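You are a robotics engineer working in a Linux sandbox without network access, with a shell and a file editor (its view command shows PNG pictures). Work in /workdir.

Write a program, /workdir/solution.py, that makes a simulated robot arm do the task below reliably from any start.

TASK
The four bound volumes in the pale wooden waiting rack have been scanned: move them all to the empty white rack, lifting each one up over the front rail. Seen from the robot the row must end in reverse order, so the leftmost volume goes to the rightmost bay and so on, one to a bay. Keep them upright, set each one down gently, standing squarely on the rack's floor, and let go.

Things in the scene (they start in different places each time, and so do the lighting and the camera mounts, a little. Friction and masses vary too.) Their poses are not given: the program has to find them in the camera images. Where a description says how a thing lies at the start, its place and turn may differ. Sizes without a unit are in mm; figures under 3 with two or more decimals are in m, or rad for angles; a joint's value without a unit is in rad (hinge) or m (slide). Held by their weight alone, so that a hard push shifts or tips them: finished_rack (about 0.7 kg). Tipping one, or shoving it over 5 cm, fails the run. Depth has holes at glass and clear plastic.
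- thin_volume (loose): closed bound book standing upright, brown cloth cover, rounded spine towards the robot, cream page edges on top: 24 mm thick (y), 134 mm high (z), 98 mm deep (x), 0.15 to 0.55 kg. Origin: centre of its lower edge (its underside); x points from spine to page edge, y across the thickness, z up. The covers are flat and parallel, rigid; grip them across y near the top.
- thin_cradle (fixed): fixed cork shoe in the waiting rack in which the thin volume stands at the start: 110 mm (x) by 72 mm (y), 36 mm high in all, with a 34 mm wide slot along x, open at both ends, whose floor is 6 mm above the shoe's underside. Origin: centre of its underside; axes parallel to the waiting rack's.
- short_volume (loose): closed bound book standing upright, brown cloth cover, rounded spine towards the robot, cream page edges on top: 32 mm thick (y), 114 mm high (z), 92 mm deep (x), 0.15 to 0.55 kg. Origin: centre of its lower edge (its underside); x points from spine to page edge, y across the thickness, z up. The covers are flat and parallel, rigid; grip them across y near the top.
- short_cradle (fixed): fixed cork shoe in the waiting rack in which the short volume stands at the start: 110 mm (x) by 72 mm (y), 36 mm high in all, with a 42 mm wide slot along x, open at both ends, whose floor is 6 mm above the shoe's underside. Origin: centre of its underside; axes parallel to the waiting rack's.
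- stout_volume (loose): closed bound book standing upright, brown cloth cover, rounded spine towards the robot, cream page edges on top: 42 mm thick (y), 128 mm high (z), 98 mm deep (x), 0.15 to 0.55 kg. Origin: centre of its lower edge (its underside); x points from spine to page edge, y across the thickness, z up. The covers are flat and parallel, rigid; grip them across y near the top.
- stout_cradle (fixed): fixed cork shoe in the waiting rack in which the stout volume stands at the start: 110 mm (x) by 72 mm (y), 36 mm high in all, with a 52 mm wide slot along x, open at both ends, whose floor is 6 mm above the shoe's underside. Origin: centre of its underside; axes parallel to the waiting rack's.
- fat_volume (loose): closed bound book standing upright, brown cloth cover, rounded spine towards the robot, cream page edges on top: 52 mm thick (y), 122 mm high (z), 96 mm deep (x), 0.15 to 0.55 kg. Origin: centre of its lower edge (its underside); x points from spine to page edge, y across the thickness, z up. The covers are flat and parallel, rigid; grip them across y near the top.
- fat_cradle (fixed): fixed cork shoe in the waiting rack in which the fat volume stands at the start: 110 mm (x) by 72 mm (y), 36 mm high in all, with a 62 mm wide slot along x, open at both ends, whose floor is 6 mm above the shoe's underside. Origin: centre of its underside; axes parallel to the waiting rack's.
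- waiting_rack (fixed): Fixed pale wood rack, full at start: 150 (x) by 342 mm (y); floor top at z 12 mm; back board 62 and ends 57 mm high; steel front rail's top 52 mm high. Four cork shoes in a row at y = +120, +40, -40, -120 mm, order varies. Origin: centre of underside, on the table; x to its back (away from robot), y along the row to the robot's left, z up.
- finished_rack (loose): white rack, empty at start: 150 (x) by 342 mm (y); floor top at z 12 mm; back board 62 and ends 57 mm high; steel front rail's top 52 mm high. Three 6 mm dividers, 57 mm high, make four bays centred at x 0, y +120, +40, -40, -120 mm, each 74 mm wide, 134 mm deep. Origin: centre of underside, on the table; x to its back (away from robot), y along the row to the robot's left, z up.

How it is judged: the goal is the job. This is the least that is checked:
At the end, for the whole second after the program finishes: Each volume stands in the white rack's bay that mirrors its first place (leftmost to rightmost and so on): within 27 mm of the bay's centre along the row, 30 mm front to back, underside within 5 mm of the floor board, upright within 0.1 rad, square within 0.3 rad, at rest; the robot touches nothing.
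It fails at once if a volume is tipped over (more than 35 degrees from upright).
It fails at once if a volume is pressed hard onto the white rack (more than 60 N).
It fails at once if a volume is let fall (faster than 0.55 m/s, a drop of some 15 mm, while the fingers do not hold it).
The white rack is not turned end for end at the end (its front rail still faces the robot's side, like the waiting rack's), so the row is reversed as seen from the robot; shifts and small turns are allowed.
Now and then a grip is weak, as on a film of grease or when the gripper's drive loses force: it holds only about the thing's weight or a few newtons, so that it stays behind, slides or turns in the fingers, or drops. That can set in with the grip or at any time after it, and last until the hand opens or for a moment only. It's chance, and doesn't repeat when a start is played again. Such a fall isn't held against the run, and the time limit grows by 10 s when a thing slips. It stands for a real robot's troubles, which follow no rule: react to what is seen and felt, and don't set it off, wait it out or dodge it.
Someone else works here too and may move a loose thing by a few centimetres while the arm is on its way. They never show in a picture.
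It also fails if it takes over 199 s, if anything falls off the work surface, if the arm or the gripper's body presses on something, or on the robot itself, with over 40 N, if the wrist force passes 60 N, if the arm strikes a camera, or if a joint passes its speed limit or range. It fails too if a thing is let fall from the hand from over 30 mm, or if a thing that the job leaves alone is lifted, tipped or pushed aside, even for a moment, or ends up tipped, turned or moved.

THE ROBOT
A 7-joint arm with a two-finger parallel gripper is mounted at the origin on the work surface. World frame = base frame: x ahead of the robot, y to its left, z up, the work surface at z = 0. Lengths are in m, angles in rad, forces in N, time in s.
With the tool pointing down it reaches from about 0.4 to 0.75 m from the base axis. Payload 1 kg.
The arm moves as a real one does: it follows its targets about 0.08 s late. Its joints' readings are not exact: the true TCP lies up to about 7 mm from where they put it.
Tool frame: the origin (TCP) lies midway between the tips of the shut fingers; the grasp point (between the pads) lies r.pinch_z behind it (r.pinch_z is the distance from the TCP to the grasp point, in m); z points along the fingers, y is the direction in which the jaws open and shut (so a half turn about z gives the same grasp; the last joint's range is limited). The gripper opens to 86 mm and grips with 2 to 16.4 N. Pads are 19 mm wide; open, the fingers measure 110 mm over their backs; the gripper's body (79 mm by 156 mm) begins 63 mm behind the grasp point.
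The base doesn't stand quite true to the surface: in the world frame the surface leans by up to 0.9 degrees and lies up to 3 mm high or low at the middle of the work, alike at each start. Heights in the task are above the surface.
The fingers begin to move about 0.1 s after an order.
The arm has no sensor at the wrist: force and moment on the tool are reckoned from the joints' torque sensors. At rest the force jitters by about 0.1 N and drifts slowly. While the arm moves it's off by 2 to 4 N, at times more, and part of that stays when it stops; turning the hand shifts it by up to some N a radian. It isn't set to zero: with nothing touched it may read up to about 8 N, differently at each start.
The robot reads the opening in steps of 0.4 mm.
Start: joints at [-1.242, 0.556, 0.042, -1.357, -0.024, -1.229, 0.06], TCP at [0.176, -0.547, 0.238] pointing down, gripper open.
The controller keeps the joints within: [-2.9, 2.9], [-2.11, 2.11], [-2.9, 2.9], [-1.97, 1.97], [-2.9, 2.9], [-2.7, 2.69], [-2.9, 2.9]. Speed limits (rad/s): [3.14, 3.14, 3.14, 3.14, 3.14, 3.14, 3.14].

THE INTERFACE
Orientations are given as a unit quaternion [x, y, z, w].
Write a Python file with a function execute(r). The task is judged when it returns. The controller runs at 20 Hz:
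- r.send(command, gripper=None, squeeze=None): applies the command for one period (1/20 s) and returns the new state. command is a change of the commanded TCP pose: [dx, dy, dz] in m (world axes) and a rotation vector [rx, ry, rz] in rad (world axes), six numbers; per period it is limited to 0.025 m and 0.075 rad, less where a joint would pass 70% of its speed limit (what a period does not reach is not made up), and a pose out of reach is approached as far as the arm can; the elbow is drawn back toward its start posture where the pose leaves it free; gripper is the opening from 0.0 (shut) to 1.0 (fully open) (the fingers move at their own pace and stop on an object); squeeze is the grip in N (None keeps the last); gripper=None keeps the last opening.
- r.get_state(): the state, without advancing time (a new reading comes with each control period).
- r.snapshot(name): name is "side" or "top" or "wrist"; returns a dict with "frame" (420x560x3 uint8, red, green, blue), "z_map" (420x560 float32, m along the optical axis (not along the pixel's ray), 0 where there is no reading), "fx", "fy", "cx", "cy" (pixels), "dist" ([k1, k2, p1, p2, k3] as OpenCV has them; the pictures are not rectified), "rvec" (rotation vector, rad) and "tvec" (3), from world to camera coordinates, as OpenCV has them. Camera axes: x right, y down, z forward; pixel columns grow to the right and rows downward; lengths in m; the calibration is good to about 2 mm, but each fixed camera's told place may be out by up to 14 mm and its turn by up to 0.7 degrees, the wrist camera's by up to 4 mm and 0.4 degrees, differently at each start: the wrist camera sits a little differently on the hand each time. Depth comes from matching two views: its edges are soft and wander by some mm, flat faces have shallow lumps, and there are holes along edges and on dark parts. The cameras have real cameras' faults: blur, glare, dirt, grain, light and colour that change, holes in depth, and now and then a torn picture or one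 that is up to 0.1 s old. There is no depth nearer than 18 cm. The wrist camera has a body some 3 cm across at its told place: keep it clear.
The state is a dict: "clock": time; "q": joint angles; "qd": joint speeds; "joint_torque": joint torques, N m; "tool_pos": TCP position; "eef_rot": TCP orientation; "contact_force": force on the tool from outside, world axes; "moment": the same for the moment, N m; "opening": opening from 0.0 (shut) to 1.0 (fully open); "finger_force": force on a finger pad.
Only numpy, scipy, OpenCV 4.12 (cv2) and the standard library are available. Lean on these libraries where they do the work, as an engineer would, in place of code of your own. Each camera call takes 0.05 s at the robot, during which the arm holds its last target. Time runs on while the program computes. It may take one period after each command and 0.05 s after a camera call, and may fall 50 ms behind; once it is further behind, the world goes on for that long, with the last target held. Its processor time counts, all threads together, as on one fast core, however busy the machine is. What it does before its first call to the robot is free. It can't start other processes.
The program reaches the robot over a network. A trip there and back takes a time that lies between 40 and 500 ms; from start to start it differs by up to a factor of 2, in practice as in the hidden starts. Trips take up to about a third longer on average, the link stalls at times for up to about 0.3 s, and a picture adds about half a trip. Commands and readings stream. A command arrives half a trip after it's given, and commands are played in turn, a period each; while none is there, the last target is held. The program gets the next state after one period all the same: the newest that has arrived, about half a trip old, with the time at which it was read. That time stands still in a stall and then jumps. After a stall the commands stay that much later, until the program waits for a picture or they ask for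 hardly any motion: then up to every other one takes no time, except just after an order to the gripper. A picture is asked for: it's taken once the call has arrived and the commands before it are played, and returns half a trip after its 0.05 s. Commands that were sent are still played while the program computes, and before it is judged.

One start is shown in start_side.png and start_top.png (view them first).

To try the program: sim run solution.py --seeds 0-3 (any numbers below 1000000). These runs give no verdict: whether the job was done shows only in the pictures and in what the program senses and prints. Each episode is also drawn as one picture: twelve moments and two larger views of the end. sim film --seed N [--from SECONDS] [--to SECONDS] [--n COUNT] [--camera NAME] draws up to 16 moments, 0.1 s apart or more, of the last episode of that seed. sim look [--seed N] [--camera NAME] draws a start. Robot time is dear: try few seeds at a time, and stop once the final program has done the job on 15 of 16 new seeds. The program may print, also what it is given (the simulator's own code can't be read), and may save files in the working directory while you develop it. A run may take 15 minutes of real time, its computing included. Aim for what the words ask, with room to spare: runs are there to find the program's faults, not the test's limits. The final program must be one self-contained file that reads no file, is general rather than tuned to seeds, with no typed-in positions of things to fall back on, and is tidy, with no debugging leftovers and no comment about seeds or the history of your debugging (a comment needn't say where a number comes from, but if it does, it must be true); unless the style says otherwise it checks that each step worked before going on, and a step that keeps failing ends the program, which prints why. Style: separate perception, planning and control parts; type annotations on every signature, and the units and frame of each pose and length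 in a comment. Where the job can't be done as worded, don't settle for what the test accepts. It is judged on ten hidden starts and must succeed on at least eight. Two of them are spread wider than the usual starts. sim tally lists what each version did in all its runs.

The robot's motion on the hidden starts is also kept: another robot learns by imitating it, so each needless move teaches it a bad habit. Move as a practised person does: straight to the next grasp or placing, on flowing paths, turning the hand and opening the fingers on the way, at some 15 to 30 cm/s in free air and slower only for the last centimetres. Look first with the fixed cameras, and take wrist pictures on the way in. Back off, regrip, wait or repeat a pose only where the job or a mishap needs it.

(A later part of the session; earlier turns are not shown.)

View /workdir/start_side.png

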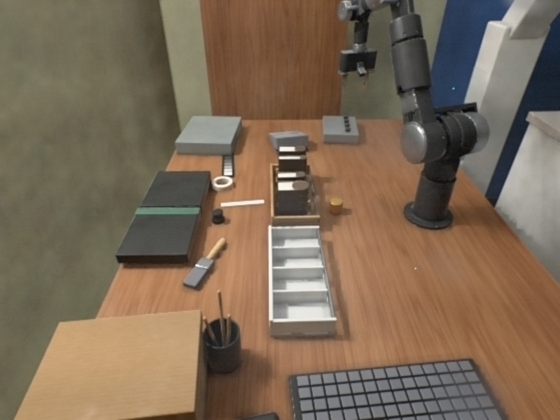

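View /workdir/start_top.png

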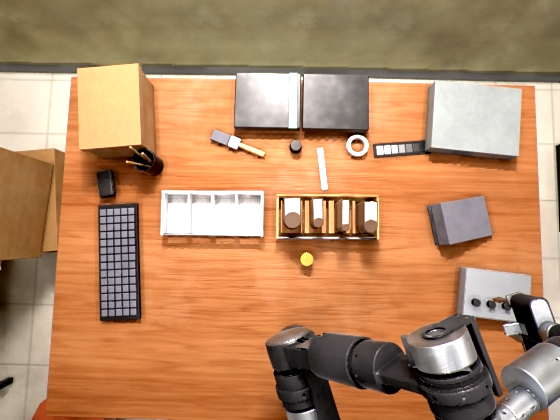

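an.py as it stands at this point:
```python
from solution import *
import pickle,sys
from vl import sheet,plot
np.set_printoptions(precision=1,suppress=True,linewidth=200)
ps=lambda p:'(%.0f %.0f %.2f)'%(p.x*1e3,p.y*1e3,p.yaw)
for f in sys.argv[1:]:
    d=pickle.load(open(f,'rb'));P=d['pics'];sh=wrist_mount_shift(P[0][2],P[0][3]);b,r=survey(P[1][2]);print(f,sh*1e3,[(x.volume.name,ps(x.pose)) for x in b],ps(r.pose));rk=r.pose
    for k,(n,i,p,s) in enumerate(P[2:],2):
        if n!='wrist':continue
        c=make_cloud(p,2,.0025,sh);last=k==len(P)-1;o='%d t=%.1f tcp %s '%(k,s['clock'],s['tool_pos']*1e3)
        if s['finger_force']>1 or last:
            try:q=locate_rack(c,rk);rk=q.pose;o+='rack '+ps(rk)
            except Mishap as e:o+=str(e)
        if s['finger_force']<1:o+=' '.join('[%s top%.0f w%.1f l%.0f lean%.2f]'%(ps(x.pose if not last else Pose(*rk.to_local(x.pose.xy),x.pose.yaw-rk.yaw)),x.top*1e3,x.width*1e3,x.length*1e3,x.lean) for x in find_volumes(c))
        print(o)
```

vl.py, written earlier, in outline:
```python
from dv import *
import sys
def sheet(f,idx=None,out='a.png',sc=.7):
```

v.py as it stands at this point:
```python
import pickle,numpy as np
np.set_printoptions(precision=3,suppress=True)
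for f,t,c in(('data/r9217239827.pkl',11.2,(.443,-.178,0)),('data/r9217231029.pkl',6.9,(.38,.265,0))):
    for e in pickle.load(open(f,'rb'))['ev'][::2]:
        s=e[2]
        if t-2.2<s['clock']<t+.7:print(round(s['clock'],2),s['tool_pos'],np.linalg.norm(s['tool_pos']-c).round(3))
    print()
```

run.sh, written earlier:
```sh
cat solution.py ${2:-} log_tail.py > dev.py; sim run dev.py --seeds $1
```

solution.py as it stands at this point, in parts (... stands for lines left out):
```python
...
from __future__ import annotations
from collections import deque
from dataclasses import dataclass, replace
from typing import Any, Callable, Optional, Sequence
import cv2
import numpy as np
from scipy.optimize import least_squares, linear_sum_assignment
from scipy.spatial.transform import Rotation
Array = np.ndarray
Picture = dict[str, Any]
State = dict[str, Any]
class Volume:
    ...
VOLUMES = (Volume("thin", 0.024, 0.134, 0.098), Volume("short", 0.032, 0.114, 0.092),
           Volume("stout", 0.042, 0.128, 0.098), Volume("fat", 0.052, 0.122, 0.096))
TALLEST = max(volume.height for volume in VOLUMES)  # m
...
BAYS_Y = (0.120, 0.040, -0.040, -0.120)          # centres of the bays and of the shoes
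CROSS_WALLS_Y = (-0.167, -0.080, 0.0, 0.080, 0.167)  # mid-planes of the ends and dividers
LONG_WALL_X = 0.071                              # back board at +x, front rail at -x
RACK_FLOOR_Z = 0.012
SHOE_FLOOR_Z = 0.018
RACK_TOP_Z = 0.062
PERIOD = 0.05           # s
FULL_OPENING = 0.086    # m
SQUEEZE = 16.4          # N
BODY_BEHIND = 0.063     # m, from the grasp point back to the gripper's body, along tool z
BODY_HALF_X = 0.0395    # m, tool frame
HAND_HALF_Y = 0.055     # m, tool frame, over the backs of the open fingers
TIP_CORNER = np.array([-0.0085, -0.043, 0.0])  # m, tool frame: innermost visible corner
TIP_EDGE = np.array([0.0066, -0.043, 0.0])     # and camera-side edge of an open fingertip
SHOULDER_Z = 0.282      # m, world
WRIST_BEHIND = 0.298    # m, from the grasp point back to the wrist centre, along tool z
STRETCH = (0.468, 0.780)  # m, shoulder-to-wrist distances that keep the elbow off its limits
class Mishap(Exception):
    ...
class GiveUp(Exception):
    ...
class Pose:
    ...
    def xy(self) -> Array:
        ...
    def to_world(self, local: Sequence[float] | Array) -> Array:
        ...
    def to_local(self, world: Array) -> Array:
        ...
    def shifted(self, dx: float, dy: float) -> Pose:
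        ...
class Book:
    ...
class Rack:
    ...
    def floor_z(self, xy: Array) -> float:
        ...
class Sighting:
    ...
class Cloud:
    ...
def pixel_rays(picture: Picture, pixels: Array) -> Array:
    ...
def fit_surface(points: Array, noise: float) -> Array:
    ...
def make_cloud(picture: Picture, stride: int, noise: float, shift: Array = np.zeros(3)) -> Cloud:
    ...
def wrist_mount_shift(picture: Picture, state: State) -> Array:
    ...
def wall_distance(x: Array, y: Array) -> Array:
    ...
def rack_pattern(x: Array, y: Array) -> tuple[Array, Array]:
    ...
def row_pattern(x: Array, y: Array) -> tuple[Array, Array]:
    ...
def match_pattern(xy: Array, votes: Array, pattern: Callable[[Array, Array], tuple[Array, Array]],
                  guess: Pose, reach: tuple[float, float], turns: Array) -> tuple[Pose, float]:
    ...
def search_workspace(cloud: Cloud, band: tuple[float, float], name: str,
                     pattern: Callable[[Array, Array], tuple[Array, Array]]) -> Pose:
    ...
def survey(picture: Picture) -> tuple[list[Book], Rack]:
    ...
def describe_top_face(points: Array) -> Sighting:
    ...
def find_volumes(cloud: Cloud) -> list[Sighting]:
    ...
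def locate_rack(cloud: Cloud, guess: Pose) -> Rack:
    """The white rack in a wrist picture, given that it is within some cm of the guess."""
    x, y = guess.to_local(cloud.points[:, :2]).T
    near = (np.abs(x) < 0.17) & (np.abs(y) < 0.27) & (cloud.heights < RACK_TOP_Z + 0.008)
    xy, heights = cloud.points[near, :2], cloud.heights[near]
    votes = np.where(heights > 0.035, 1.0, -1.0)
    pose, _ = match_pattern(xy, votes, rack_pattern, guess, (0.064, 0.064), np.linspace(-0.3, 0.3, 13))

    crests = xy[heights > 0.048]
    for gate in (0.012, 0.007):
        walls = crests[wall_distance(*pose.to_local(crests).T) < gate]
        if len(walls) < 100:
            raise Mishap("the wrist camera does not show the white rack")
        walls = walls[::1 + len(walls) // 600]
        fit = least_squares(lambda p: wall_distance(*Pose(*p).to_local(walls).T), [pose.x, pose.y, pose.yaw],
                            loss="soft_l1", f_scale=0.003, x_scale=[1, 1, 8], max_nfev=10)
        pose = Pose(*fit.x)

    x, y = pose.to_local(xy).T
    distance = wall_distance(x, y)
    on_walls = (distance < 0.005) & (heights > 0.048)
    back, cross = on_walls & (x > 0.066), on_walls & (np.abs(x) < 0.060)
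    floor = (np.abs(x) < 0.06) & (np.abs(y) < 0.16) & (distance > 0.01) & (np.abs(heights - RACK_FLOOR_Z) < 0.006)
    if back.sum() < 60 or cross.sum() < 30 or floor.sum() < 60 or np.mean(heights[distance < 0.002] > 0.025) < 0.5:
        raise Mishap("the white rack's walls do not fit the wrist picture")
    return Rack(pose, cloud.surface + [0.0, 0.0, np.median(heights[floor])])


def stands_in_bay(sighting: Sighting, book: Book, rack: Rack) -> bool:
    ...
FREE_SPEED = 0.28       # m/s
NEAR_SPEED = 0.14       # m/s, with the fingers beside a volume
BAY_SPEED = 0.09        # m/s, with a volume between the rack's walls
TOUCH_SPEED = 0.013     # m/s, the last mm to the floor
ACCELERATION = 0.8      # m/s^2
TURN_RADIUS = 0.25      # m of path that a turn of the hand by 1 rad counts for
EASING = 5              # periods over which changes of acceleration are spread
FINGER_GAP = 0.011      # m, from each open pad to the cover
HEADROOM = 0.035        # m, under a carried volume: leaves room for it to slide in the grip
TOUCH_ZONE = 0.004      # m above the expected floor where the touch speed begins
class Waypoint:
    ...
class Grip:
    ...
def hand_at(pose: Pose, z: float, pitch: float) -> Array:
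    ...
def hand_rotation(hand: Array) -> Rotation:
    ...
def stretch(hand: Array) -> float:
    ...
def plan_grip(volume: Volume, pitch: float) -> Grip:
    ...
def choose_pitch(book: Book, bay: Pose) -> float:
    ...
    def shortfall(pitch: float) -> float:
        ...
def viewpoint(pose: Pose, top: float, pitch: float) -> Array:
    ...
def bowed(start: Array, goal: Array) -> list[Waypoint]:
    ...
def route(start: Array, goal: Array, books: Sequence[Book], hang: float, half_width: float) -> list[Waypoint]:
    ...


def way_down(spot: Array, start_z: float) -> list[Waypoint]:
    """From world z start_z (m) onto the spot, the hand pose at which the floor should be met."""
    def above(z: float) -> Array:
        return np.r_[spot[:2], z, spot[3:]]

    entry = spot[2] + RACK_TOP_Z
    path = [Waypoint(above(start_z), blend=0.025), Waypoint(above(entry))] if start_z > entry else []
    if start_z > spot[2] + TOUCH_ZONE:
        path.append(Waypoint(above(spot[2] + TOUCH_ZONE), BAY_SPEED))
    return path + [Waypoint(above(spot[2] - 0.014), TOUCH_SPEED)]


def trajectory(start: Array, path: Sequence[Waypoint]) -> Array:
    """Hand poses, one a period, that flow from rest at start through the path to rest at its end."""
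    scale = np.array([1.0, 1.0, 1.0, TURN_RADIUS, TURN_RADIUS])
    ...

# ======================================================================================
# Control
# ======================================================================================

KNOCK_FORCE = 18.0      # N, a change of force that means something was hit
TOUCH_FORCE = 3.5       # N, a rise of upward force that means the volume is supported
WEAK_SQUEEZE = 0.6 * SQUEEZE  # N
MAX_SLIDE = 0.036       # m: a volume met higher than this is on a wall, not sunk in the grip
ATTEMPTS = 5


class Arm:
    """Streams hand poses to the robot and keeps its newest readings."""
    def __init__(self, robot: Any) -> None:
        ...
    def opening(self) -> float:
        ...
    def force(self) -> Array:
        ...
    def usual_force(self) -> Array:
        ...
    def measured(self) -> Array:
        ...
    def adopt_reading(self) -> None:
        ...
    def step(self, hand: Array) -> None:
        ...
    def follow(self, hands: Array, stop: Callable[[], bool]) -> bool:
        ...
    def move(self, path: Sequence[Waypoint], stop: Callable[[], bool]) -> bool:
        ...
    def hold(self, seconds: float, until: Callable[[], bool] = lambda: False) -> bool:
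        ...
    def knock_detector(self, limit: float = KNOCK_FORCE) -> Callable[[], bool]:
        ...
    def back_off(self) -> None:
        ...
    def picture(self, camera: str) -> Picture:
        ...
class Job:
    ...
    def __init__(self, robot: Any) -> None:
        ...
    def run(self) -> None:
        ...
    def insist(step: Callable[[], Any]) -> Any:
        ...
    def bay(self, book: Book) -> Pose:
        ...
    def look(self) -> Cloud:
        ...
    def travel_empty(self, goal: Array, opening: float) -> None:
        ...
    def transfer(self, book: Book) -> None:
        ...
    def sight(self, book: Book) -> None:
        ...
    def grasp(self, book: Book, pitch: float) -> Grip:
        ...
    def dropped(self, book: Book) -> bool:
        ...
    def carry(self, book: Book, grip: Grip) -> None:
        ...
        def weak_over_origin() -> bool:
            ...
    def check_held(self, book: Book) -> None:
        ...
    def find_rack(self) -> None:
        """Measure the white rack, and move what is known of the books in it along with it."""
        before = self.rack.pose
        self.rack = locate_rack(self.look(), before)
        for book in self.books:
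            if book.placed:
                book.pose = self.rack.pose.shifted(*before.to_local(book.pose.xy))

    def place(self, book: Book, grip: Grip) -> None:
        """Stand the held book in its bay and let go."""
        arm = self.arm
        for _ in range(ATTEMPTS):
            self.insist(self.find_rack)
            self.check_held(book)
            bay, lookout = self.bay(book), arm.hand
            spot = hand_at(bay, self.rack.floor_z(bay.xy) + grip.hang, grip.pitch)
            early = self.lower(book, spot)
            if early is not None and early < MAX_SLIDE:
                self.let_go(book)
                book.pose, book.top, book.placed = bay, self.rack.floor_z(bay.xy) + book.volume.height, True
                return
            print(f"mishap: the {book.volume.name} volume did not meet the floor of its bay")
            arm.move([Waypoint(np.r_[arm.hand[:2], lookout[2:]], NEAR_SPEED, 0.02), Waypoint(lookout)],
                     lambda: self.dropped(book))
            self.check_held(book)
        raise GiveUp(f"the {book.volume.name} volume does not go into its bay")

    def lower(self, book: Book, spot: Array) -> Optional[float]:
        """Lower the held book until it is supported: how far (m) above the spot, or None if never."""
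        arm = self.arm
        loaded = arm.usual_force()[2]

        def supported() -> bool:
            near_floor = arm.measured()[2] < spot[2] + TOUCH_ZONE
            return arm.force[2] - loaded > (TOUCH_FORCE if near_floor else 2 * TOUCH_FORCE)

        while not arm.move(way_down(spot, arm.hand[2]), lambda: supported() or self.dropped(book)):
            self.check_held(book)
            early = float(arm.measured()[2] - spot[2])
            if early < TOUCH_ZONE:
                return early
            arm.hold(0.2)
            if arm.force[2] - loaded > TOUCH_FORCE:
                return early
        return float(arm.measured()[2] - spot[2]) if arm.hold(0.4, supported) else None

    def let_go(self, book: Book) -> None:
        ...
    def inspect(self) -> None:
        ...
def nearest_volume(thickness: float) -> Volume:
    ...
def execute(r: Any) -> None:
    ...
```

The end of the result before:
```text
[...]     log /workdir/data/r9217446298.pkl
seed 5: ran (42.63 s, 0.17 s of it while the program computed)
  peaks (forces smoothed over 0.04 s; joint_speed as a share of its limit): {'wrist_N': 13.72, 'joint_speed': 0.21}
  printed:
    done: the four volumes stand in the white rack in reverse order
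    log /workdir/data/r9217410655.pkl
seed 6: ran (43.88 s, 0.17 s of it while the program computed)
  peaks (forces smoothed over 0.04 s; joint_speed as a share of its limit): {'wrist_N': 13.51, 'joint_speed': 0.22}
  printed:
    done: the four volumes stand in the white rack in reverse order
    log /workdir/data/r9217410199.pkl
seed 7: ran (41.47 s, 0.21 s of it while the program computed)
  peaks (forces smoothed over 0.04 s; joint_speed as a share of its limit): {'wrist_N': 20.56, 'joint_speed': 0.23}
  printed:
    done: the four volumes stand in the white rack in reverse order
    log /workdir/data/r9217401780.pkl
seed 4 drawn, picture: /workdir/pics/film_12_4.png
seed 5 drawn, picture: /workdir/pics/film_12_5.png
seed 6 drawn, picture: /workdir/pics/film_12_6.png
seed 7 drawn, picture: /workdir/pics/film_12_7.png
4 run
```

```bash
cd /workdir; python3 an.py data/r92174*.pkl;python3 -c "
from vl import *
plot('data/r9217446298.pkl')"
```

View /workdir/b.png

```text
data/r9217401780.pkl [1.8 0.7 0. ] [('short', '(468 26 -0.05)'), ('fat', '(472 -50 -0.05)'), ('thin', '(461 -126 -0.05)'), ('stout', '(452 -211 -0.05)')] (422 320 0.10)
2 t=3.4 tcp [ 416.7 -213.2  217.7] [(446 -206 -0.10) top147 w40.6 l90 lean0.06] [(455 -123 -0.07) top153 w23.9 l92 lean0.04] [(467 -50 -0.16) top141 w46.7 l89 lean0.06]
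3 t=8.7 tcp [380.3 400.1 193.7] rack (409 315 0.11)
4 t=14.4 tcp [ 420.5 -120.1  222.2] [(454 -123 -0.08) top153 w22.8 l90 lean0.05] [(466 -46 -0.07) top141 w50.5 l87 lean0.06] [(463 32 -0.05) top133 w32.2 l86 lean0.04]
5 t=19.0 tcp [373.4 317.6 199.3] rack (408 316 0.10)
6 t=24.0 tcp [431.7 -42.  209.7] [(466 -46 -0.07) top141 w50.1 l86 lean0.06] [(462 31 -0.07) top132 w31.9 l84 lean0.05]
7 t=28.1 tcp [379.2 236.4 186.3] rack (407 315 0.10)
8 t=32.6 tcp [426.9  34.9 200.2] [(461 31 -0.07) top132 w31.4 l83 lean0.05]
9 t=35.9 tcp [388.4 156.8 179. ] rack (407 315 0.10)
10 t=40.0 tcp [373.1 310.4 253.5] rack (407 314 0.10)[(-1 121 0.01) top137 w42.0 l88 lean0.05] [(-0 42 -0.00) top144 w22.8 l89 lean0.04] [(-1 -38 0.01) top134 w50.8 l85 lean0.06] [(-2 -120 -0.02) top126 w32.2 l83 lean0.05]
data/r9217410199.pkl [ 0.  -0.2  0. ] [('thin', '(555 402 0.00)'), ('short', '(558 319 0.00)'), ('fat', '(564 237 0.00)'), ('stout', '(564 158 0.00)')] (550 -208 -0.05)
2 t=5.2 tcp [519.3 398.6 224.8] [(556 403 -0.03) top151 w23.4 l90 lean0.04] [(556 321 -0.02) top132 w31.9 l85 lean0.05] [(562 240 0.02) top141 w51.2 l88 lean0.06]
3 t=10.6 tcp [ 512.2 -289.8  199. ] rack (544 -196 -0.05)
4 t=16.2 tcp [521.6 320.6 199.4] [(556 322 -0.05) top131 w30.7 l84 lean0.05] [(561 170 0.08) top147 w30.9 l94 lean0.06] [(562 240 -0.01) top140 w51.6 l88 lean0.06]
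5 t=21.2 tcp [ 509.3 -197.3  179.1] rack (543 -197 -0.05)
6 t=26.5 tcp [527.9 239.3 207.8] [(561 161 -0.04) top146 w41.8 l90 lean0.05] [(562 240 -0.01) top140 w50.8 l88 lean0.06]
7 t=30.7 tcp [ 512.3 -119.9  187.3] rack (542 -197 -0.05)
8 t=35.2 tcp [526.3 161.3 213.8] [(561 162 -0.04) top146 w40.7 l89 lean0.05]
9 t=38.5 tcp [515.1 -39.4 192.1] rack (541 -197 -0.05)
10 t=42.4 tcp [ 507.4 -193.   252.1] rack (542 -195 -0.05)[(-1 -122 -0.01) top147 w25.0 l89 lean0.05] [(-3 -41 0.00) top128 w31.2 l85 lean0.06] [(-1 37 0.00) top136 w50.1 l86 lean0.06] [(-1 118 0.00) top142 w41.6 l92 lean0.05]
data/r9217410655.pkl [-0.9  4.9  0. ] [('stout', '(557 -130 -0.15)'), ('fat', '(553 -210 -0.15)'), ('short', '(532 -291 -0.15)'), ('thin', '(530 -366 -0.15)')] (494 288 -0.15)
2 t=3.0 tcp [ 497.2 -363.4  223.7] [(531 -361 -0.11) top151 w22.8 l93 lean0.06] [(533 -283 -0.08) top131 w32.0 l85 lean0.04] [(551 -206 -0.07) top140 w51.5 l87 lean0.06]
3 t=8.6 tcp [469.9 377.9 199.8] rack (476 282 -0.14)
4 t=14.4 tcp [ 497.7 -279.7  200.2] [(531 -284 -0.07) top131 w31.4 l87 lean0.05] [(551 -206 -0.05) top139 w51.2 l88 lean0.06] [(556 -130 -0.16) top145 w38.3 l93 lean0.05]
5 t=19.3 tcp [439.5 292.5 179.7] rack (476 283 -0.14)
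6 t=24.7 tcp [ 514.6 -203.5  207.9] [(549 -206 -0.05) top139 w50.3 l89 lean0.06] [(555 -126 -0.05) top145 w41.7 l91 lean0.05]
7 t=29.1 tcp [427.8 212.4 187. ] rack (476 282 -0.14)
8 t=33.8 tcp [ 521.2 -123.1  213.6] [(553 -127 -0.05) top144 w41.0 l89 lean0.05]
9 t=37.5 tcp [421.1 132.6 194.3] rack (476 282 -0.15)
10 t=41.2 tcp [442.9 285.4 254.1] rack (476 282 -0.14)[(-1 -120 -0.01) top138 w42.4 l90 lean0.05] [(2 -39 0.01) top131 w51.7 l88 lean0.06] [(1 41 0.00) top121 w32.1 l83 lean0.04] [(2 121 0.01) top140 w24.6 l93 lean0.03]
data/r9217446298.pkl [-0.   3.1  0. ] [('fat', '(530 414 -0.15)'), ('stout', '(512 337 -0.15)'), ('short', '(505 258 -0.15)'), ('thin', '(496 179 -0.15)')] (470 -224 -0.10)
2 t=5.6 tcp [495.2 414.7 211.8] [(503 255 -0.11) top129 w34.8 l83 lean0.04] [(510 333 -0.13) top142 w42.0 l90 lean0.05] [(523 411 -0.13) top135 w49.9 l87 lean0.06]
3 t=11.3 tcp [ 427.  -303.3  187.9] rack (470 -219 -0.10)
4 t=17.3 tcp [474.8 337.5 210.3] [(491 177 -0.12) top149 w25.1 l91 lean0.07] [(501 255 -0.15) top128 w31.5 l85 lean0.05] [(510 334 -0.14) top141 w40.6 l89 lean0.05]
5 t=22.4 tcp [ 433.9 -218.1  193.7] rack (468 -220 -0.09)
6 t=27.7 tcp [465.6 260.  196.5] [(490 177 -0.12) top148 w24.3 l91 lean0.06] [(501 255 -0.14) top128 w31.5 l85 lean0.05]
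7 t=32.3 tcp [466.1 260.6 195.9] [(491 176 -0.13) top148 w25.4 l93 lean0.06] [(507 256 -0.13) top127 w31.5 l86 lean0.05]
8 t=36.9 tcp [ 441.1 -139.4  180.1] rack (468 -219 -0.09)
9 t=41.9 tcp [455.4 180.3 216.3] [(490 177 -0.15) top148 w23.4 l91 lean0.04]
10 t=45.4 tcp [447.3 -60.2 199.2] rack (468 -220 -0.09)
11 t=49.5 tcp [ 432.7 -214.9  253.4] rack (468 -218 -0.10)[(-1 -122 0.01) top132 w51.1 l87 lean0.06] [(2 -41 0.02) top138 w42.0 l89 lean0.05] [(-2 40 0.01) top124 w31.9 l85 lean0.05] [(-1 118 0.02) top144 w23.7 l90 lean0.03]
```

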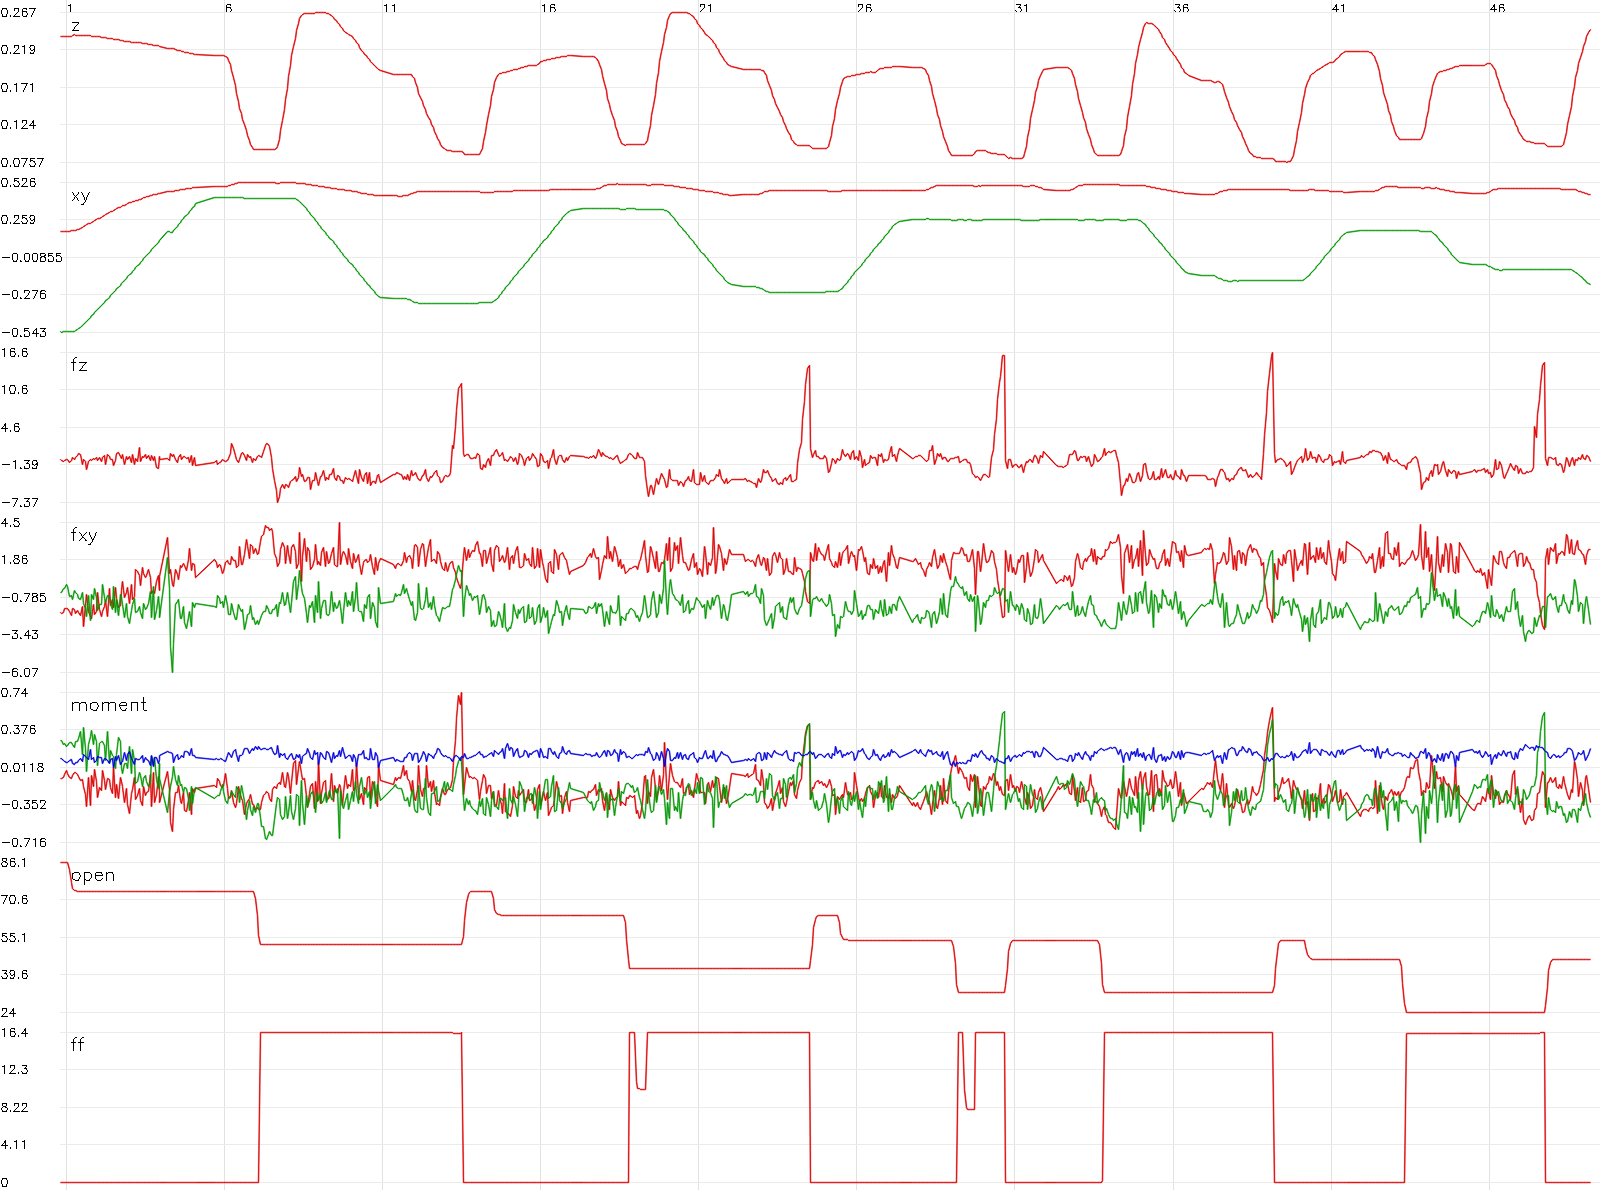

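```bash
cd /workdir; cat > v.py <<'E'
from solution import *
import pickle,glob
for f in sorted(glob.glob('data/r9217*.pkl')):
    d=pickle.load(open(f,'rb'));P=d['pics'];sh=wrist_mount_shift(P[0][2],P[0][3]);o=[];rk=survey(P[1][2])[1]
    for n,i,p,s in P[2:]:
        if s['finger_force']<1:continue
        v=nearest_volume(s['opening']*.086);Rt=Rotation.from_quat(s['eef_rot']);g=s['tool_pos']-Rt.apply([0,0,.0115]);yaw,pitch,_=Rt.as_euler('ZYX');hang=plan_grip(v,pitch).hang
        c=make_cloud(p,2,.0025,sh);rk=locate_rack(c,rk.pose);Rc=Rotation.from_rotvec(p['rvec']);eye=Rc.inv().apply(sh-p['tvec'])
        pts=c.points[c.heights<.07];k=(g[2]-hang-eye[2])/(pts[:,2]-eye[2]);l=Pose(g[0],g[1],yaw).to_local(eye[:2]+(pts[:,:2]-eye[:2])*k[:,None])
        e=[l[m,0].min() for y in np.linspace(-.3,.3,5)*v.thickness if (m:=abs(l[:,1]-y)<.002).any()]
        ev=d['ev'];f0=np.median([x[2]['contact_force'][2] for x in ev[i:i+12]]);j=next(j for j in range(i,len(ev)) if ev[j][2]['contact_force'][2]>f0+3.5);t=ev[j][2]
        o.append('%s %s early %.1f|'%(v.name,np.round((np.array(e)-v.depth/2)*1e3).astype(int),1e3*(t['tool_pos'][2]+.0115*np.cos(pitch)-hang-rk.floor_z(t['tool_pos'][:2]))))
    print(*o)
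E
python3 v.py
```

```text
stout [-2 -2 -3 -6 -7] early 1.5| short [-2 -2 46 -3 -4] early 0.8| fat [ 0  0 -2 -4 -4] early 1.2| thin [-2 38 -2 -2 -2] early 0.7|
stout [ 1  1 -2 -3  6] early 0.1| thin [ 0  0  0 54  0] early 0.4| fat [-2 -2 -6 44 -6] early 0.2| short [ 0  0  0 -2 -4] early -0.4|
stout [-3 -3 -5 -6 -7] early 0.6| thin [-3  3 -3 -3 -1] early -0.0| fat [-2 -6 45 -7 -6] early 0.4| short [-2 -2 -2 -3 -4] early 0.7|
thin [-1 -1 -1 -1 -2] early -0.9| short [-4 -4 -6 -6 -7] early -1.1| fat [-1 -3 -4 44 -5] early -0.2| stout [-1 -1 -4 -5 -3] early -0.6|
thin [32  3  3  3  3] early 0.5| short [ 1  1 46  1  0] early 0.9| fat [ 1  0 47 -2 -2] early 1.2| stout [-2 -2 -4 -5 -6] early 1.2|
fat [ 1 -1 -3 -3 -3] early 0.8| stout [ 3  3 -1  4 -1] early 2.9| short [ 0  0 -1 -2 -2] early 0.1| thin [-1 -1 -1 -1 -2] early -0.4|
```

```bash
cd /workdir; python3 - <<'E'
s=open('solution.py').read()
def rep(a,b):
    global s
    assert s.count(a)==1,a
    s=s.replace(a,b)
rep("WEAK_SQUEEZE = 0.6 * SQUEEZE  # N","WEAK_SQUEEZE = 5.5      # N on a pad, below which the grip cannot be trusted")
rep("np.linspace(-0.3, 0.3, 13))","np.linspace(-0.28, 0.28, 9))")
rep("crests = xy[heights > 0.048]","crests = xy[heights > 0.045]")
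rep("(distance < 0.005) & (heights > 0.048)","(distance < 0.005) & (heights > 0.045)")
rep("back, cross = on_walls & (x > 0.066),","lengthwise, cross = on_walls & (np.abs(x) > 0.066),")
rep("    if back.sum() < 60 or cross.sum() < 30 or floor.sum() < 60 or np.mean(heights[distance < 0.002] > 0.025) < 0.5:",
    "    if min(lengthwise.sum(), cross.sum(), floor.sum()) < 50 or np.mean(heights[distance < 0.002] > 0.025) < 0.5:")
a=s.index('    def place(self');b=s.index('    def lower(self')
s=s[:a]+'''    def spot(self, book: Book, grip: Grip) -> Array:
        """The hand pose at which the held book stands in the middle of its bay."""
        bay = self.bay(book)
        return hand_at(bay, self.rack.floor_z(bay.xy) + grip.hang, grip.pitch)

    def place(self, book: Book, grip: Grip) -> None:
        """Stand the held book in its bay and let go."""
        arm = self.arm
        for _ in range(ATTEMPTS):
            lookout = arm.hand
            try:
                self.find_rack()
                if not any(other.placed for other in self.books):
                    self.confirm_bay(book, grip)
                early = self.lower(book, self.spot(book, grip))
                if early is None or early > MAX_SLIDE:
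                    raise Mishap(f"the {book.volume.name} volume did not meet the floor of its bay")
            except Mishap as mishap:
                self.check_held(book)
                print(f"mishap: {mishap}")
                higher = lookout + [0.0, 0.0, 0.015, 0.0, 0.0]
                arm.move([Waypoint(np.r_[arm.hand[:2], higher[2:]], NEAR_SPEED, 0.02), Waypoint(higher)],
                         lambda: self.dropped(book))
                self.check_held(book)
                continue
            self.let_go(book)
            book.pose, book.placed = self.bay(book), True
            book.top = self.rack.floor_z(book.pose.xy) + book.volume.height
            return
        raise GiveUp(f"the {book.volume.name} volume does not go into its bay")

    def confirm_bay(self, book: Book, grip: Grip) -> None:
        """Look again at the mouth of the bay: the empty rack may be moved as the arm first comes near."""
        arm, aim = self.arm, self.spot(book, grip)
        mouth = aim + [0.0, 0.0, RACK_TOP_Z - RACK_FLOOR_Z + 0.004, 0.0, 0.0]
        knocked = arm.knock_detector(10.0)
        if not arm.move([Waypoint(np.r_[aim[:2], arm.hand[2], aim[3:]], blend=0.025), Waypoint(mouth, NEAR_SPEED)],
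                        lambda: knocked() or self.dropped(book)):
            raise Mishap(f"the {book.volume.name} volume met something above its bay")
        self.find_rack()

'''+s[b:]
rep('''    entry = spot[2] + RACK_TOP_Z
    path = [Waypoint(above(start_z), blend=0.025), Waypoint(above(entry))] if start_z > entry else []
''','''    entry = spot[2] + RACK_TOP_Z
    path = [Waypoint(above(start_z), blend=0.025 if start_z > entry else 0.004)]
    if start_z > entry:
        path.append(Waypoint(above(entry)))
''')
open('solution.py','w').write(s)
E
bash run.sh 8-15
```

```text
seed 8: ran (43.61 s, 0.25 s of it while the program computed)
  peaks (forces smoothed over 0.04 s; joint_speed as a share of its limit): {'wrist_N': 19.11, 'joint_speed': 0.21}; upsets: ['finished_rack was moved 16 mm at 12.2 s']
  printed:
    done: the four volumes stand in the white rack in reverse order
    log /workdir/data/r9217714600.pkl
seed 9: ran (40.38 s, 0.23 s of it while the program computed)
  peaks (forces smoothed over 0.04 s; joint_speed as a share of its limit): {'wrist_N': 11.44, 'joint_speed': 0.25}; upsets: ['finished_rack was moved 22 mm at 9.0 s']
  printed:
    done: the four volumes stand in the white rack in reverse order
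    log /workdir/data/r9217695915.pkl
seed 10: ran (45.08 s, 0.17 s of it while the program computed)
  peaks (forces smoothed over 0.04 s; joint_speed as a share of its limit): {'wrist_N': 13.2, 'joint_speed': 0.27}
  printed:
    done: the four volumes stand in the white rack in reverse order
    log /workdir/data/r9217718339.pkl
seed 11: ran (41.54 s, 0.17 s of it while the program computed)
  peaks (forces smoothed over 0.04 s; joint_speed as a share of its limit): {'wrist_N': 14.31, 'joint_speed': 0.25}
  printed:
    done: the four volumes stand in the white rack in reverse order
    log /workdir/data/r9217702764.pkl
seed 12: ran (40.88 s, 0.19 s of it while the program computed)
  peaks (forces smoothed over 0.04 s; joint_speed as a share of its limit): {'wrist_N': 13.01, 'joint_speed': 0.23}
  printed:
    done: the four volumes stand in the white rack in reverse order
    log /workdir/data/r9217810773.pkl
seed 13: ran (39.28 s, 0.13 s of it while the program computed)
  peaks (forces smoothed over 0.04 s; joint_speed as a share of its limit): {'wrist_N': 18.96, 'joint_speed': 0.23}; upsets: ['finished_rack was moved 32 mm at 7.0 s']
  printed:
    mishap: the hand met something on its way
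    done: the four volumes stand in the white rack in reverse order
    log /workdir/data/r9217814165.pkl
seed 14: ran (39.78 s, 0.16 s of it while the program computed)
  peaks (forces smoothed over 0.04 s; joint_speed as a share of its limit): {'wrist_N': 14.72, 'joint_speed': 0.23}
  printed:
    done: the four volumes stand in the white rack in reverse order
    log /workdir/data/r9217822985.pkl
seed 15: ran (40.53 s, 0.15 s of it while the program computed)
  peaks (forces smoothed over 0.04 s; joint_speed as a share of its limit): {'wrist_N': 26.37, 'joint_speed': 0.25}
  printed:
    mishap: the hand met something on its way
    done: the four volumes stand in the white rack in reverse order
    log /workdir/data/r9217830468.pkl
seed 8 drawn, picture: /workdir/pics/film_20_8.png
seed 9 drawn, picture: /workdir/pics/film_20_9.png
seed 10 drawn, picture: /workdir/pics/film_20_10.png
seed 11 drawn, picture: /workdir/pics/film_20_11.png
seed 12 drawn, picture: /workdir/pics/film_20_12.png
seed 13 drawn, picture: /workdir/pics/film_20_13.png
seed 14 drawn, picture: /workdir/pics/film_20_14.png
seed 15 drawn, picture: /workdir/pics/film_20_15.png
8 run
```

```bash
cd /workdir; python3 an.py data/r9217714600.pkl data/r9217695915.pkl data/r9217814165.pkl data/r9217830468.pkl| cut -c1-260;python3 -c "
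from vl import *
plot('data/r9217814165.pkl');plot('data/r9217830468.pkl','c.png')
np.set_printoptions(precision=3,suppress=True,linewidth=200)
for f,t in(('data/r9217714600.pkl',12.2),('data/r9217695915.pkl',9.0),('data/r9217814165.pkl',7.0)):
    print([(round(e[2]['clock'],2),e[2]['tool_pos']) for e in pickle.load(open(f,'rb'))['ev'] if abs(e[2]['clock']-t)<.08])
for f in('data/r9217814165.pkl','data/r9217830468.pkl'):
    ev=pickle.load(open(f,'rb'))['ev'];F=np.array([e[2]['contact_force'] for e in ev]);k=next(i for i in range(len(F)) if np.linalg.norm(F[i]-F[0])>17 and ev[i][2]['finger_force']<1)
    for e in ev[max(0,k-12):k+12]:print(round(e[2]['clock'],2),e[0][:3],e[2]['tool_pos'],e[2]['contact_force'],e[2]['q'])
"
```

View /workdir/c.png

```text
data/r9217714600.pkl [2.3 0.3 0. ] [('thin', '(468 340 0.10)'), ('short', '(475 259 0.10)'), ('stout', '(485 183 0.10)'), ('fat', '(493 107 0.10)')] (458 -204 -0.05)
2 t=5.2 tcp [433.7 332.1 224.2] [(463 349 0.08) top149 w23.2 l91 lean0.06] [(466 267 0.04) top131 w32.1 l84 lean0.05] [(478 191 0.06) top146 w42.1 l91 lean0.05]
3 t=10.4 tcp [ 418.7 -284.7  199.5] rack (452 -188 -0.05)
4 t=11.6 tcp [ 446.6 -306.8  155.9] rack (453 -188 -0.05)
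5 t=16.7 tcp [430.1 267.1 198.6] [(467 268 0.07) top130 w31.1 l85 lean0.05] [(478 191 0.04) top145 w42.5 l90 lean0.05] [(488 120 0.16) top140 w41.5 l91 lean0.06]
6 t=21.4 tcp [ 416.7 -190.7  179.6] rack (459 -176 -0.04)
7 t=26.4 tcp [442.  190.5 212.7] [(478 192 0.06) top144 w41.0 l90 lean0.05] [(488 114 0.08) top140 w50.9 l89 lean0.06]
8 t=30.6 tcp [427.1 -97.7 193.8] rack (457 -176 -0.04)
9 t=34.8 tcp [452.6 111.7 206.9] [(489 115 0.09) top139 w50.3 l88 lean0.06]
10 t=38.0 tcp [428.  -17.5 186.5] rack (456 -176 -0.04)
11 t=42.1 tcp [ 420.5 -173.   253.1] rack (458 -174 -0.04)[(-8 -137 -0.01) top146 w24.4 l88 lean0.07] [(-2 -42 -0.02) top126 w31.9 l84 lean0.06] [(3 38 0.00) top140 w40.5 l88 lean0.05] [(-2 118 -0.02) top134 w50.7 l89 lean0.06]
data/r9217695915.pkl [-1.3  1.2  0. ] [('thin', '(466 -13 0.05)'), ('stout', '(441 -88 0.05)'), ('fat', '(476 -168 0.05)'), ('short', '(478 -247 0.05)')] (642 224 0.15)
2 t=3.2 tcp [ 443.4 -252.4  203.6] [(445 -93 0.06) top147 w42.1 l94 lean0.05] [(461 -172 0.11) top141 w51.1 l85 lean0.05] [(465 -253 0.08) top132 w31.3 l86 lean0.05]
3 t=8.2 tcp [594.6 302.8 179.7] rack (615 220 0.13)
4 t=9.4 tcp [601.  338.7 133.9] rack (597 209 0.13)
5 t=14.4 tcp [ 427.1 -174.6  211. ] [(446 -93 0.08) top146 w41.4 l90 lean0.04] [(447 -14 0.06) top152 w24.8 l92 lean0.06] [(458 -172 0.11) top140 w51.1 l88 lean0.06]
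6 t=18.7 tcp [561.2 209.6 187.6] rack (595 209 0.12)
7 t=23.6 tcp [411.6 -94.1 215.3] [(444 -93 0.06) top146 w41.1 l89 lean0.05] [(446 -15 0.05) top151 w23.8 l92 lean0.03]
8 t=27.4 tcp [569.3 129.2 193.7] rack (595 209 0.12)
9 t=31.9 tcp [414.  -15.3 220.2] [(446 -16 0.06) top151 w23.2 l93 lean0.06]
10 t=35.0 tcp [578.3  50.6 199.1] rack (596 209 0.12)
11 t=38.9 tcp [561.6 203.2 253.5] rack (595 208 0.12)[(3 123 -0.01) top123 w31.8 l86 lean0.04] [(-1 42 -0.01) top132 w50.8 l90 lean0.05] [(-0 -39 0.01) top139 w40.4 l88 lean0.05] [(-1 -119 -0.00) top145 w24.5 l93 lean0.05]
data/r9217814165.pkl [-1.5  0.8  0. ] [('thin', '(580 -43 -0.10)'), ('short', '(580 -123 -0.10)'), ('stout', '(579 -205 -0.10)'), ('fat', '(569 -281 -0.10)')] (614 220 -0.15)
2 t=3.2 tcp [ 534.7 -281.5  211.8] [(552 -291 -0.09) top142 w50.4 l89 lean0.06] [(566 -214 -0.02) top148 w42.0 l83 lean0.05] [(566 -133 -0.07) top134 w32.6 l86 lean0.04]
3 t=8.2 tcp [591.7 309.2 187.7] rack (570 183 -0.15)
4 t=9.2 tcp [587.5 301.7 143.8] rack (570 183 -0.15)
5 t=13.8 tcp [ 531.4 -211.7  216.7] [(562 -214 -0.05) top148 w40.2 l90 lean0.05] [(563 -53 -0.10) top153 w24.7 l93 lean0.05] [(564 -132 -0.07) top134 w31.4 l85 lean0.04]
6 t=18.2 tcp [536.3 191.5 193.9] rack (569 183 -0.15)
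7 t=23.0 tcp [ 529.7 -127.6  203.6] [(564 -133 -0.06) top133 w30.7 l85 lean0.05] [(562 -53 -0.09) top153 w23.8 l92 lean0.03]
8 t=27.0 tcp [523.2 113.4 180.2] rack (569 183 -0.15)
9 t=31.3 tcp [527.1 -48.6 221.1] [(562 -54 -0.10) top153 w23.1 l90 lean0.07] [(565 143 -0.21) top126 w31.3 l87 lean0.05]
10 t=34.1 tcp [510.7  34.7 198.8] rack (569 182 -0.16)
11 t=37.9 tcp [534.1 185.6 253.3] rack (569 181 -0.15)[(-1 -118 0.00) top147 w25.1 l89 lean0.06] [(-0 -39 -0.01) top126 w32.2 l85 lean0.05] [(-0 41 -0.01) top139 w41.6 l90 lean0.04] [(3 122 0.00) top133 w50.7 l87 lean0.05]
data/r9217830468.pkl [4.7 0.7 0. ] [('stout', '(560 306 -0.10)'), ('thin', '(559 228 -0.10)'), ('fat', '(550 147 -0.10)'), ('short', '(525 74 -0.10)')] (474 -188 -0.05)
2 t=4.8 tcp [524.7 305.5 218.5] [(545 146 -0.09) top142 w51.8 l89 lean0.06] [(551 225 -0.15) top153 w23.8 l89 lean0.06] [(555 304 -0.14) top147 w40.3 l90 lean0.05]
3 t=9.7 tcp [ 434.6 -269.9  193.4] rack (465 -188 -0.05)
4 t=10.8 tcp [ 460.2 -307.4  153.2] rack (467 -189 -0.05)
5 t=15.5 tcp [516.2 229.5 220.9] [(519 69 -0.14) top134 w33.5 l85 lean0.05] [(544 144 -0.14) top142 w51.1 l88 lean0.07] [(551 225 -0.15) top153 w22.8 l92 lean0.04]
6 t=19.8 tcp [ 432.  -191.5  200.1] rack (463 -189 -0.05)
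7 t=24.4 tcp [509.6 148.2 209.7] [(519 68 -0.16) top134 w31.4 l85 lean0.06] [(544 145 -0.14) top142 w50.1 l88 lean0.06]
8 t=28.2 tcp [ 432.3 -111.2  187.7] rack (462 -188 -0.05)
9 t=32.4 tcp [484.7  73.1 201.9] [(520 69 -0.16) top134 w30.6 l85 lean0.06]
10 t=35.3 tcp [434.8 -29.9 178.5] rack (461 -188 -0.05)
11 t=39.1 tcp [ 426.2 -184.8  252.5] rack (463 -186 -0.05)[(1 -124 0.01) top143 w40.6 l87 lean0.06] [(-3 -43 -0.01) top149 w24.1 l91 lean0.09] [(-2 38 -0.00) top138 w50.9 l88 lean0.07] [(0 118 -0.00) top130 w31.1 l83 lean0.05]
[(12.12, array([ 0.448, -0.308,  0.152])), (12.18, array([ 0.448, -0.308,  0.148])), (12.22, array([ 0.448, -0.307,  0.143])), (12.28, array([ 0.447, -0.307,  0.138]))]
[(8.97, array([0.599, 0.343, 0.151])), (9.03, array([0.601, 0.342, 0.145])), (9.07, array([0.601, 0.34 , 0.141]))]
[(6.92, array([0.572, 0.07 , 0.253])), (6.97, array([0.573, 0.083, 0.249])), (7.03, array([0.574, 0.097, 0.245])), (7.08, array([0.575, 0.11 , 0.242]))]
Traceback (most recent call last):
  File "<string>", line 8, in <module>
    ev=pickle.load(open(f,'rb'))['ev'];F=np.array([e[2]['contact_force'] for e in ev]);k=next(i for i in range(len(F)) if np.linalg.norm(F[i]-F[0])>17 and ev[i][2]['finger_force']<1)
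                                                                                         ~~~~^^^^^^^^^^^^^^^^^^^^^^^^^^^^^^^^^^^^^^^^^^^^^^^^^^^^^^^^^^^^^^^^^^^^^^^^^^^^^^^^^^^^^^^^^
StopIteration
```

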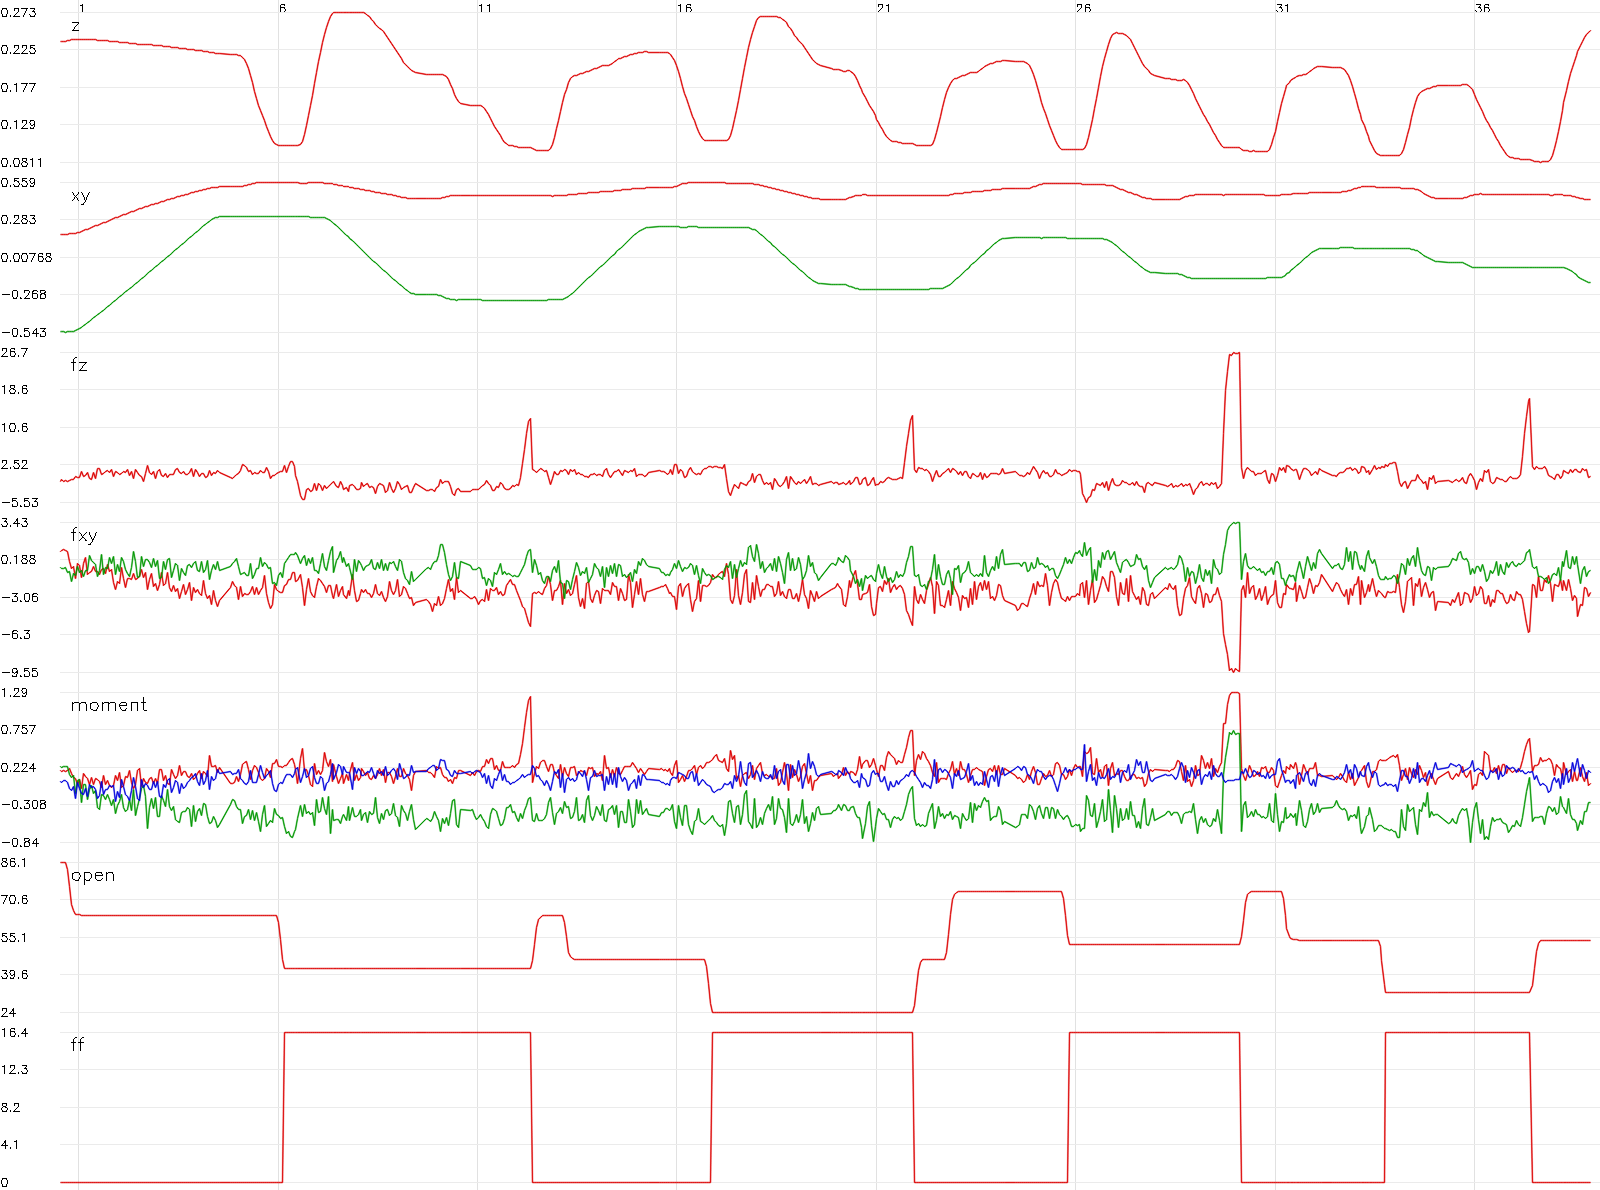

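```bash
cd /workdir; cat > v.py <<'E'
from solution import *
import pickle,glob,sys
np.set_printoptions(precision=1,suppress=True,linewidth=200)
for f in sys.argv[1:]:
    d=pickle.load(open(f,'rb'));P=d['pics'];ev=d['ev'];sh=wrist_mount_shift(P[0][2],P[0][3]);o=[];rk=survey(P[1][2])[1]
    C=P[0][3]['tool_pos']+np.cumsum([e[0][:3] for e in ev],0)
    for n,i,p,s in P[2:-1]:
        c=make_cloud(p,2,.0025,sh)
        if s['finger_force']<1:
            sg=min(find_volumes(c),key=lambda x:np.linalg.norm(x.pose.xy-s['tool_pos'][:2]));v=nearest_volume(sg.width)
            j=next(j for j in range(i,len(ev)) if ev[j][2]['finger_force']>5);t=ev[j][2];pitch=Rotation.from_quat(t['eef_rot']).as_euler('ZYX')[1]
            hang=plan_grip(v,pitch).hang;g=t['tool_pos']-Rotation.from_quat(t['eef_rot']).apply([0,0,.0115])
            o.append('%s p%.2f grasperr %s bottom %.1f'%(v.name,pitch,np.r_[sg.pose.to_local(g[:2]),g[2]-hang-sg.top+v.height]*1e3,1e3*(sg.top-v.height-sg.pose.xy@c.surface[:2]-c.surface[2])));continue
        rk=locate_rack(c,rk.pose);f0=np.median([x[2]['contact_force'][2] for x in ev[i:i+8]]);j=next(j for j in range(i,len(ev)) if ev[j][2]['contact_force'][2]>f0+3.5);t=ev[j][2]
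        o[-1]+=' early %.1f fl %.1f pk %.0f'%(1e3*(t['tool_pos'][2]+.0115*np.cos(pitch)-hang-rk.floor_z(t['tool_pos'][:2])),(rk.floor[2]-c.surface[2])*1e3,max(x[2]['contact_force'][2] for x in ev[j:j+15])-f0)
    print(f);print(*o,sep='\n')
E
python3 v.py data/r9217830468.pkl data/r9217814165.pkl data/r9217714600.pkl data/r9217695915.pkl data/r9217401780.pkl
```

```text
data/r9217830468.pkl
stout p0.00 grasperr [ 0.4  0.9 -0.7] bottom 17.6 early -0.4 fl 11.8 pk 15 early -1.0 fl 11.9 pk 15
thin p0.00 grasperr [ 1.5  0.6 -0.7] bottom 17.4 early -0.8 fl 11.9 pk 15
fat p0.00 grasperr [ 1.1  1.6 -0.9] bottom 17.9 early 6.9 fl 11.9 pk 29
short p0.00 grasperr [ 1.2  1.  -1. ] bottom 17.6 early -0.8 fl 11.8 pk 18
data/r9217814165.pkl
fat p-0.00 grasperr [0.1 0.3 0. ] bottom 18.2 early 0.5 fl 11.8 pk 13 early 0.7 fl 11.9 pk 14
stout p-0.00 grasperr [ 0.9  0.6 -0.3] bottom 17.9 early 4.5 fl 11.9 pk 15
short p-0.00 grasperr [ 0.3 -1.7 -0.1] bottom 17.9 early 6.8 fl 11.8 pk 21
thin p-0.00 grasperr [ 0.5 -1.5  0.3] bottom 17.8 early 0.5 fl 11.9 pk 12
data/r9217714600.pkl
thin p0.00 grasperr [ 0.3  1.3 -0.4] bottom 18.1 early -0.3 fl 11.9 pk 18 early -0.7 fl 11.9 pk 19
short p0.00 grasperr [ 1.1  1.4 -0.3] bottom 18.3 early 0.1 fl 11.9 pk 18
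stout p0.00 grasperr [ 1.2  1.3 -0.5] bottom 18.2 early 3.0 fl 11.9 pk 18
fat p0.00 grasperr [ 1.1  2.  -0.2] bottom 18.6 early 0.4 fl 12.1 pk 23
data/r9217695915.pkl
short p-0.00 grasperr [0.5 0.  0.1] bottom 18.5 early 0.6 fl 12.0 pk 11 early 0.3 fl 11.9 pk 10
fat p-0.00 grasperr [ 1.  -0.1 -0.2] bottom 18.8 early 1.0 fl 11.9 pk 13
stout p-0.00 grasperr [ 0.6 -0.3  0.2] bottom 18.5 early 0.9 fl 11.9 pk 14
thin p0.03 grasperr [ 0.8 -0.6  0.3] bottom 18.4 early 0.7 fl 11.9 pk 15
data/r9217401780.pkl
stout p-0.00 grasperr [1.8 0.2 0.1] bottom 17.8 early 0.6 fl 11.9 pk 16
thin p-0.00 grasperr [ 1.6  0.1 -0.2] bottom 17.6 early -0.0 fl 11.9 pk 19
fat p-0.00 grasperr [ 1.9  0.1 -0.2] bottom 18.0 early 0.4 fl 11.9 pk 22
short p-0.00 grasperr [ 2.1 -0.1  0.4] bottom 17.8 early 0.5 fl 11.9 pk 21
```

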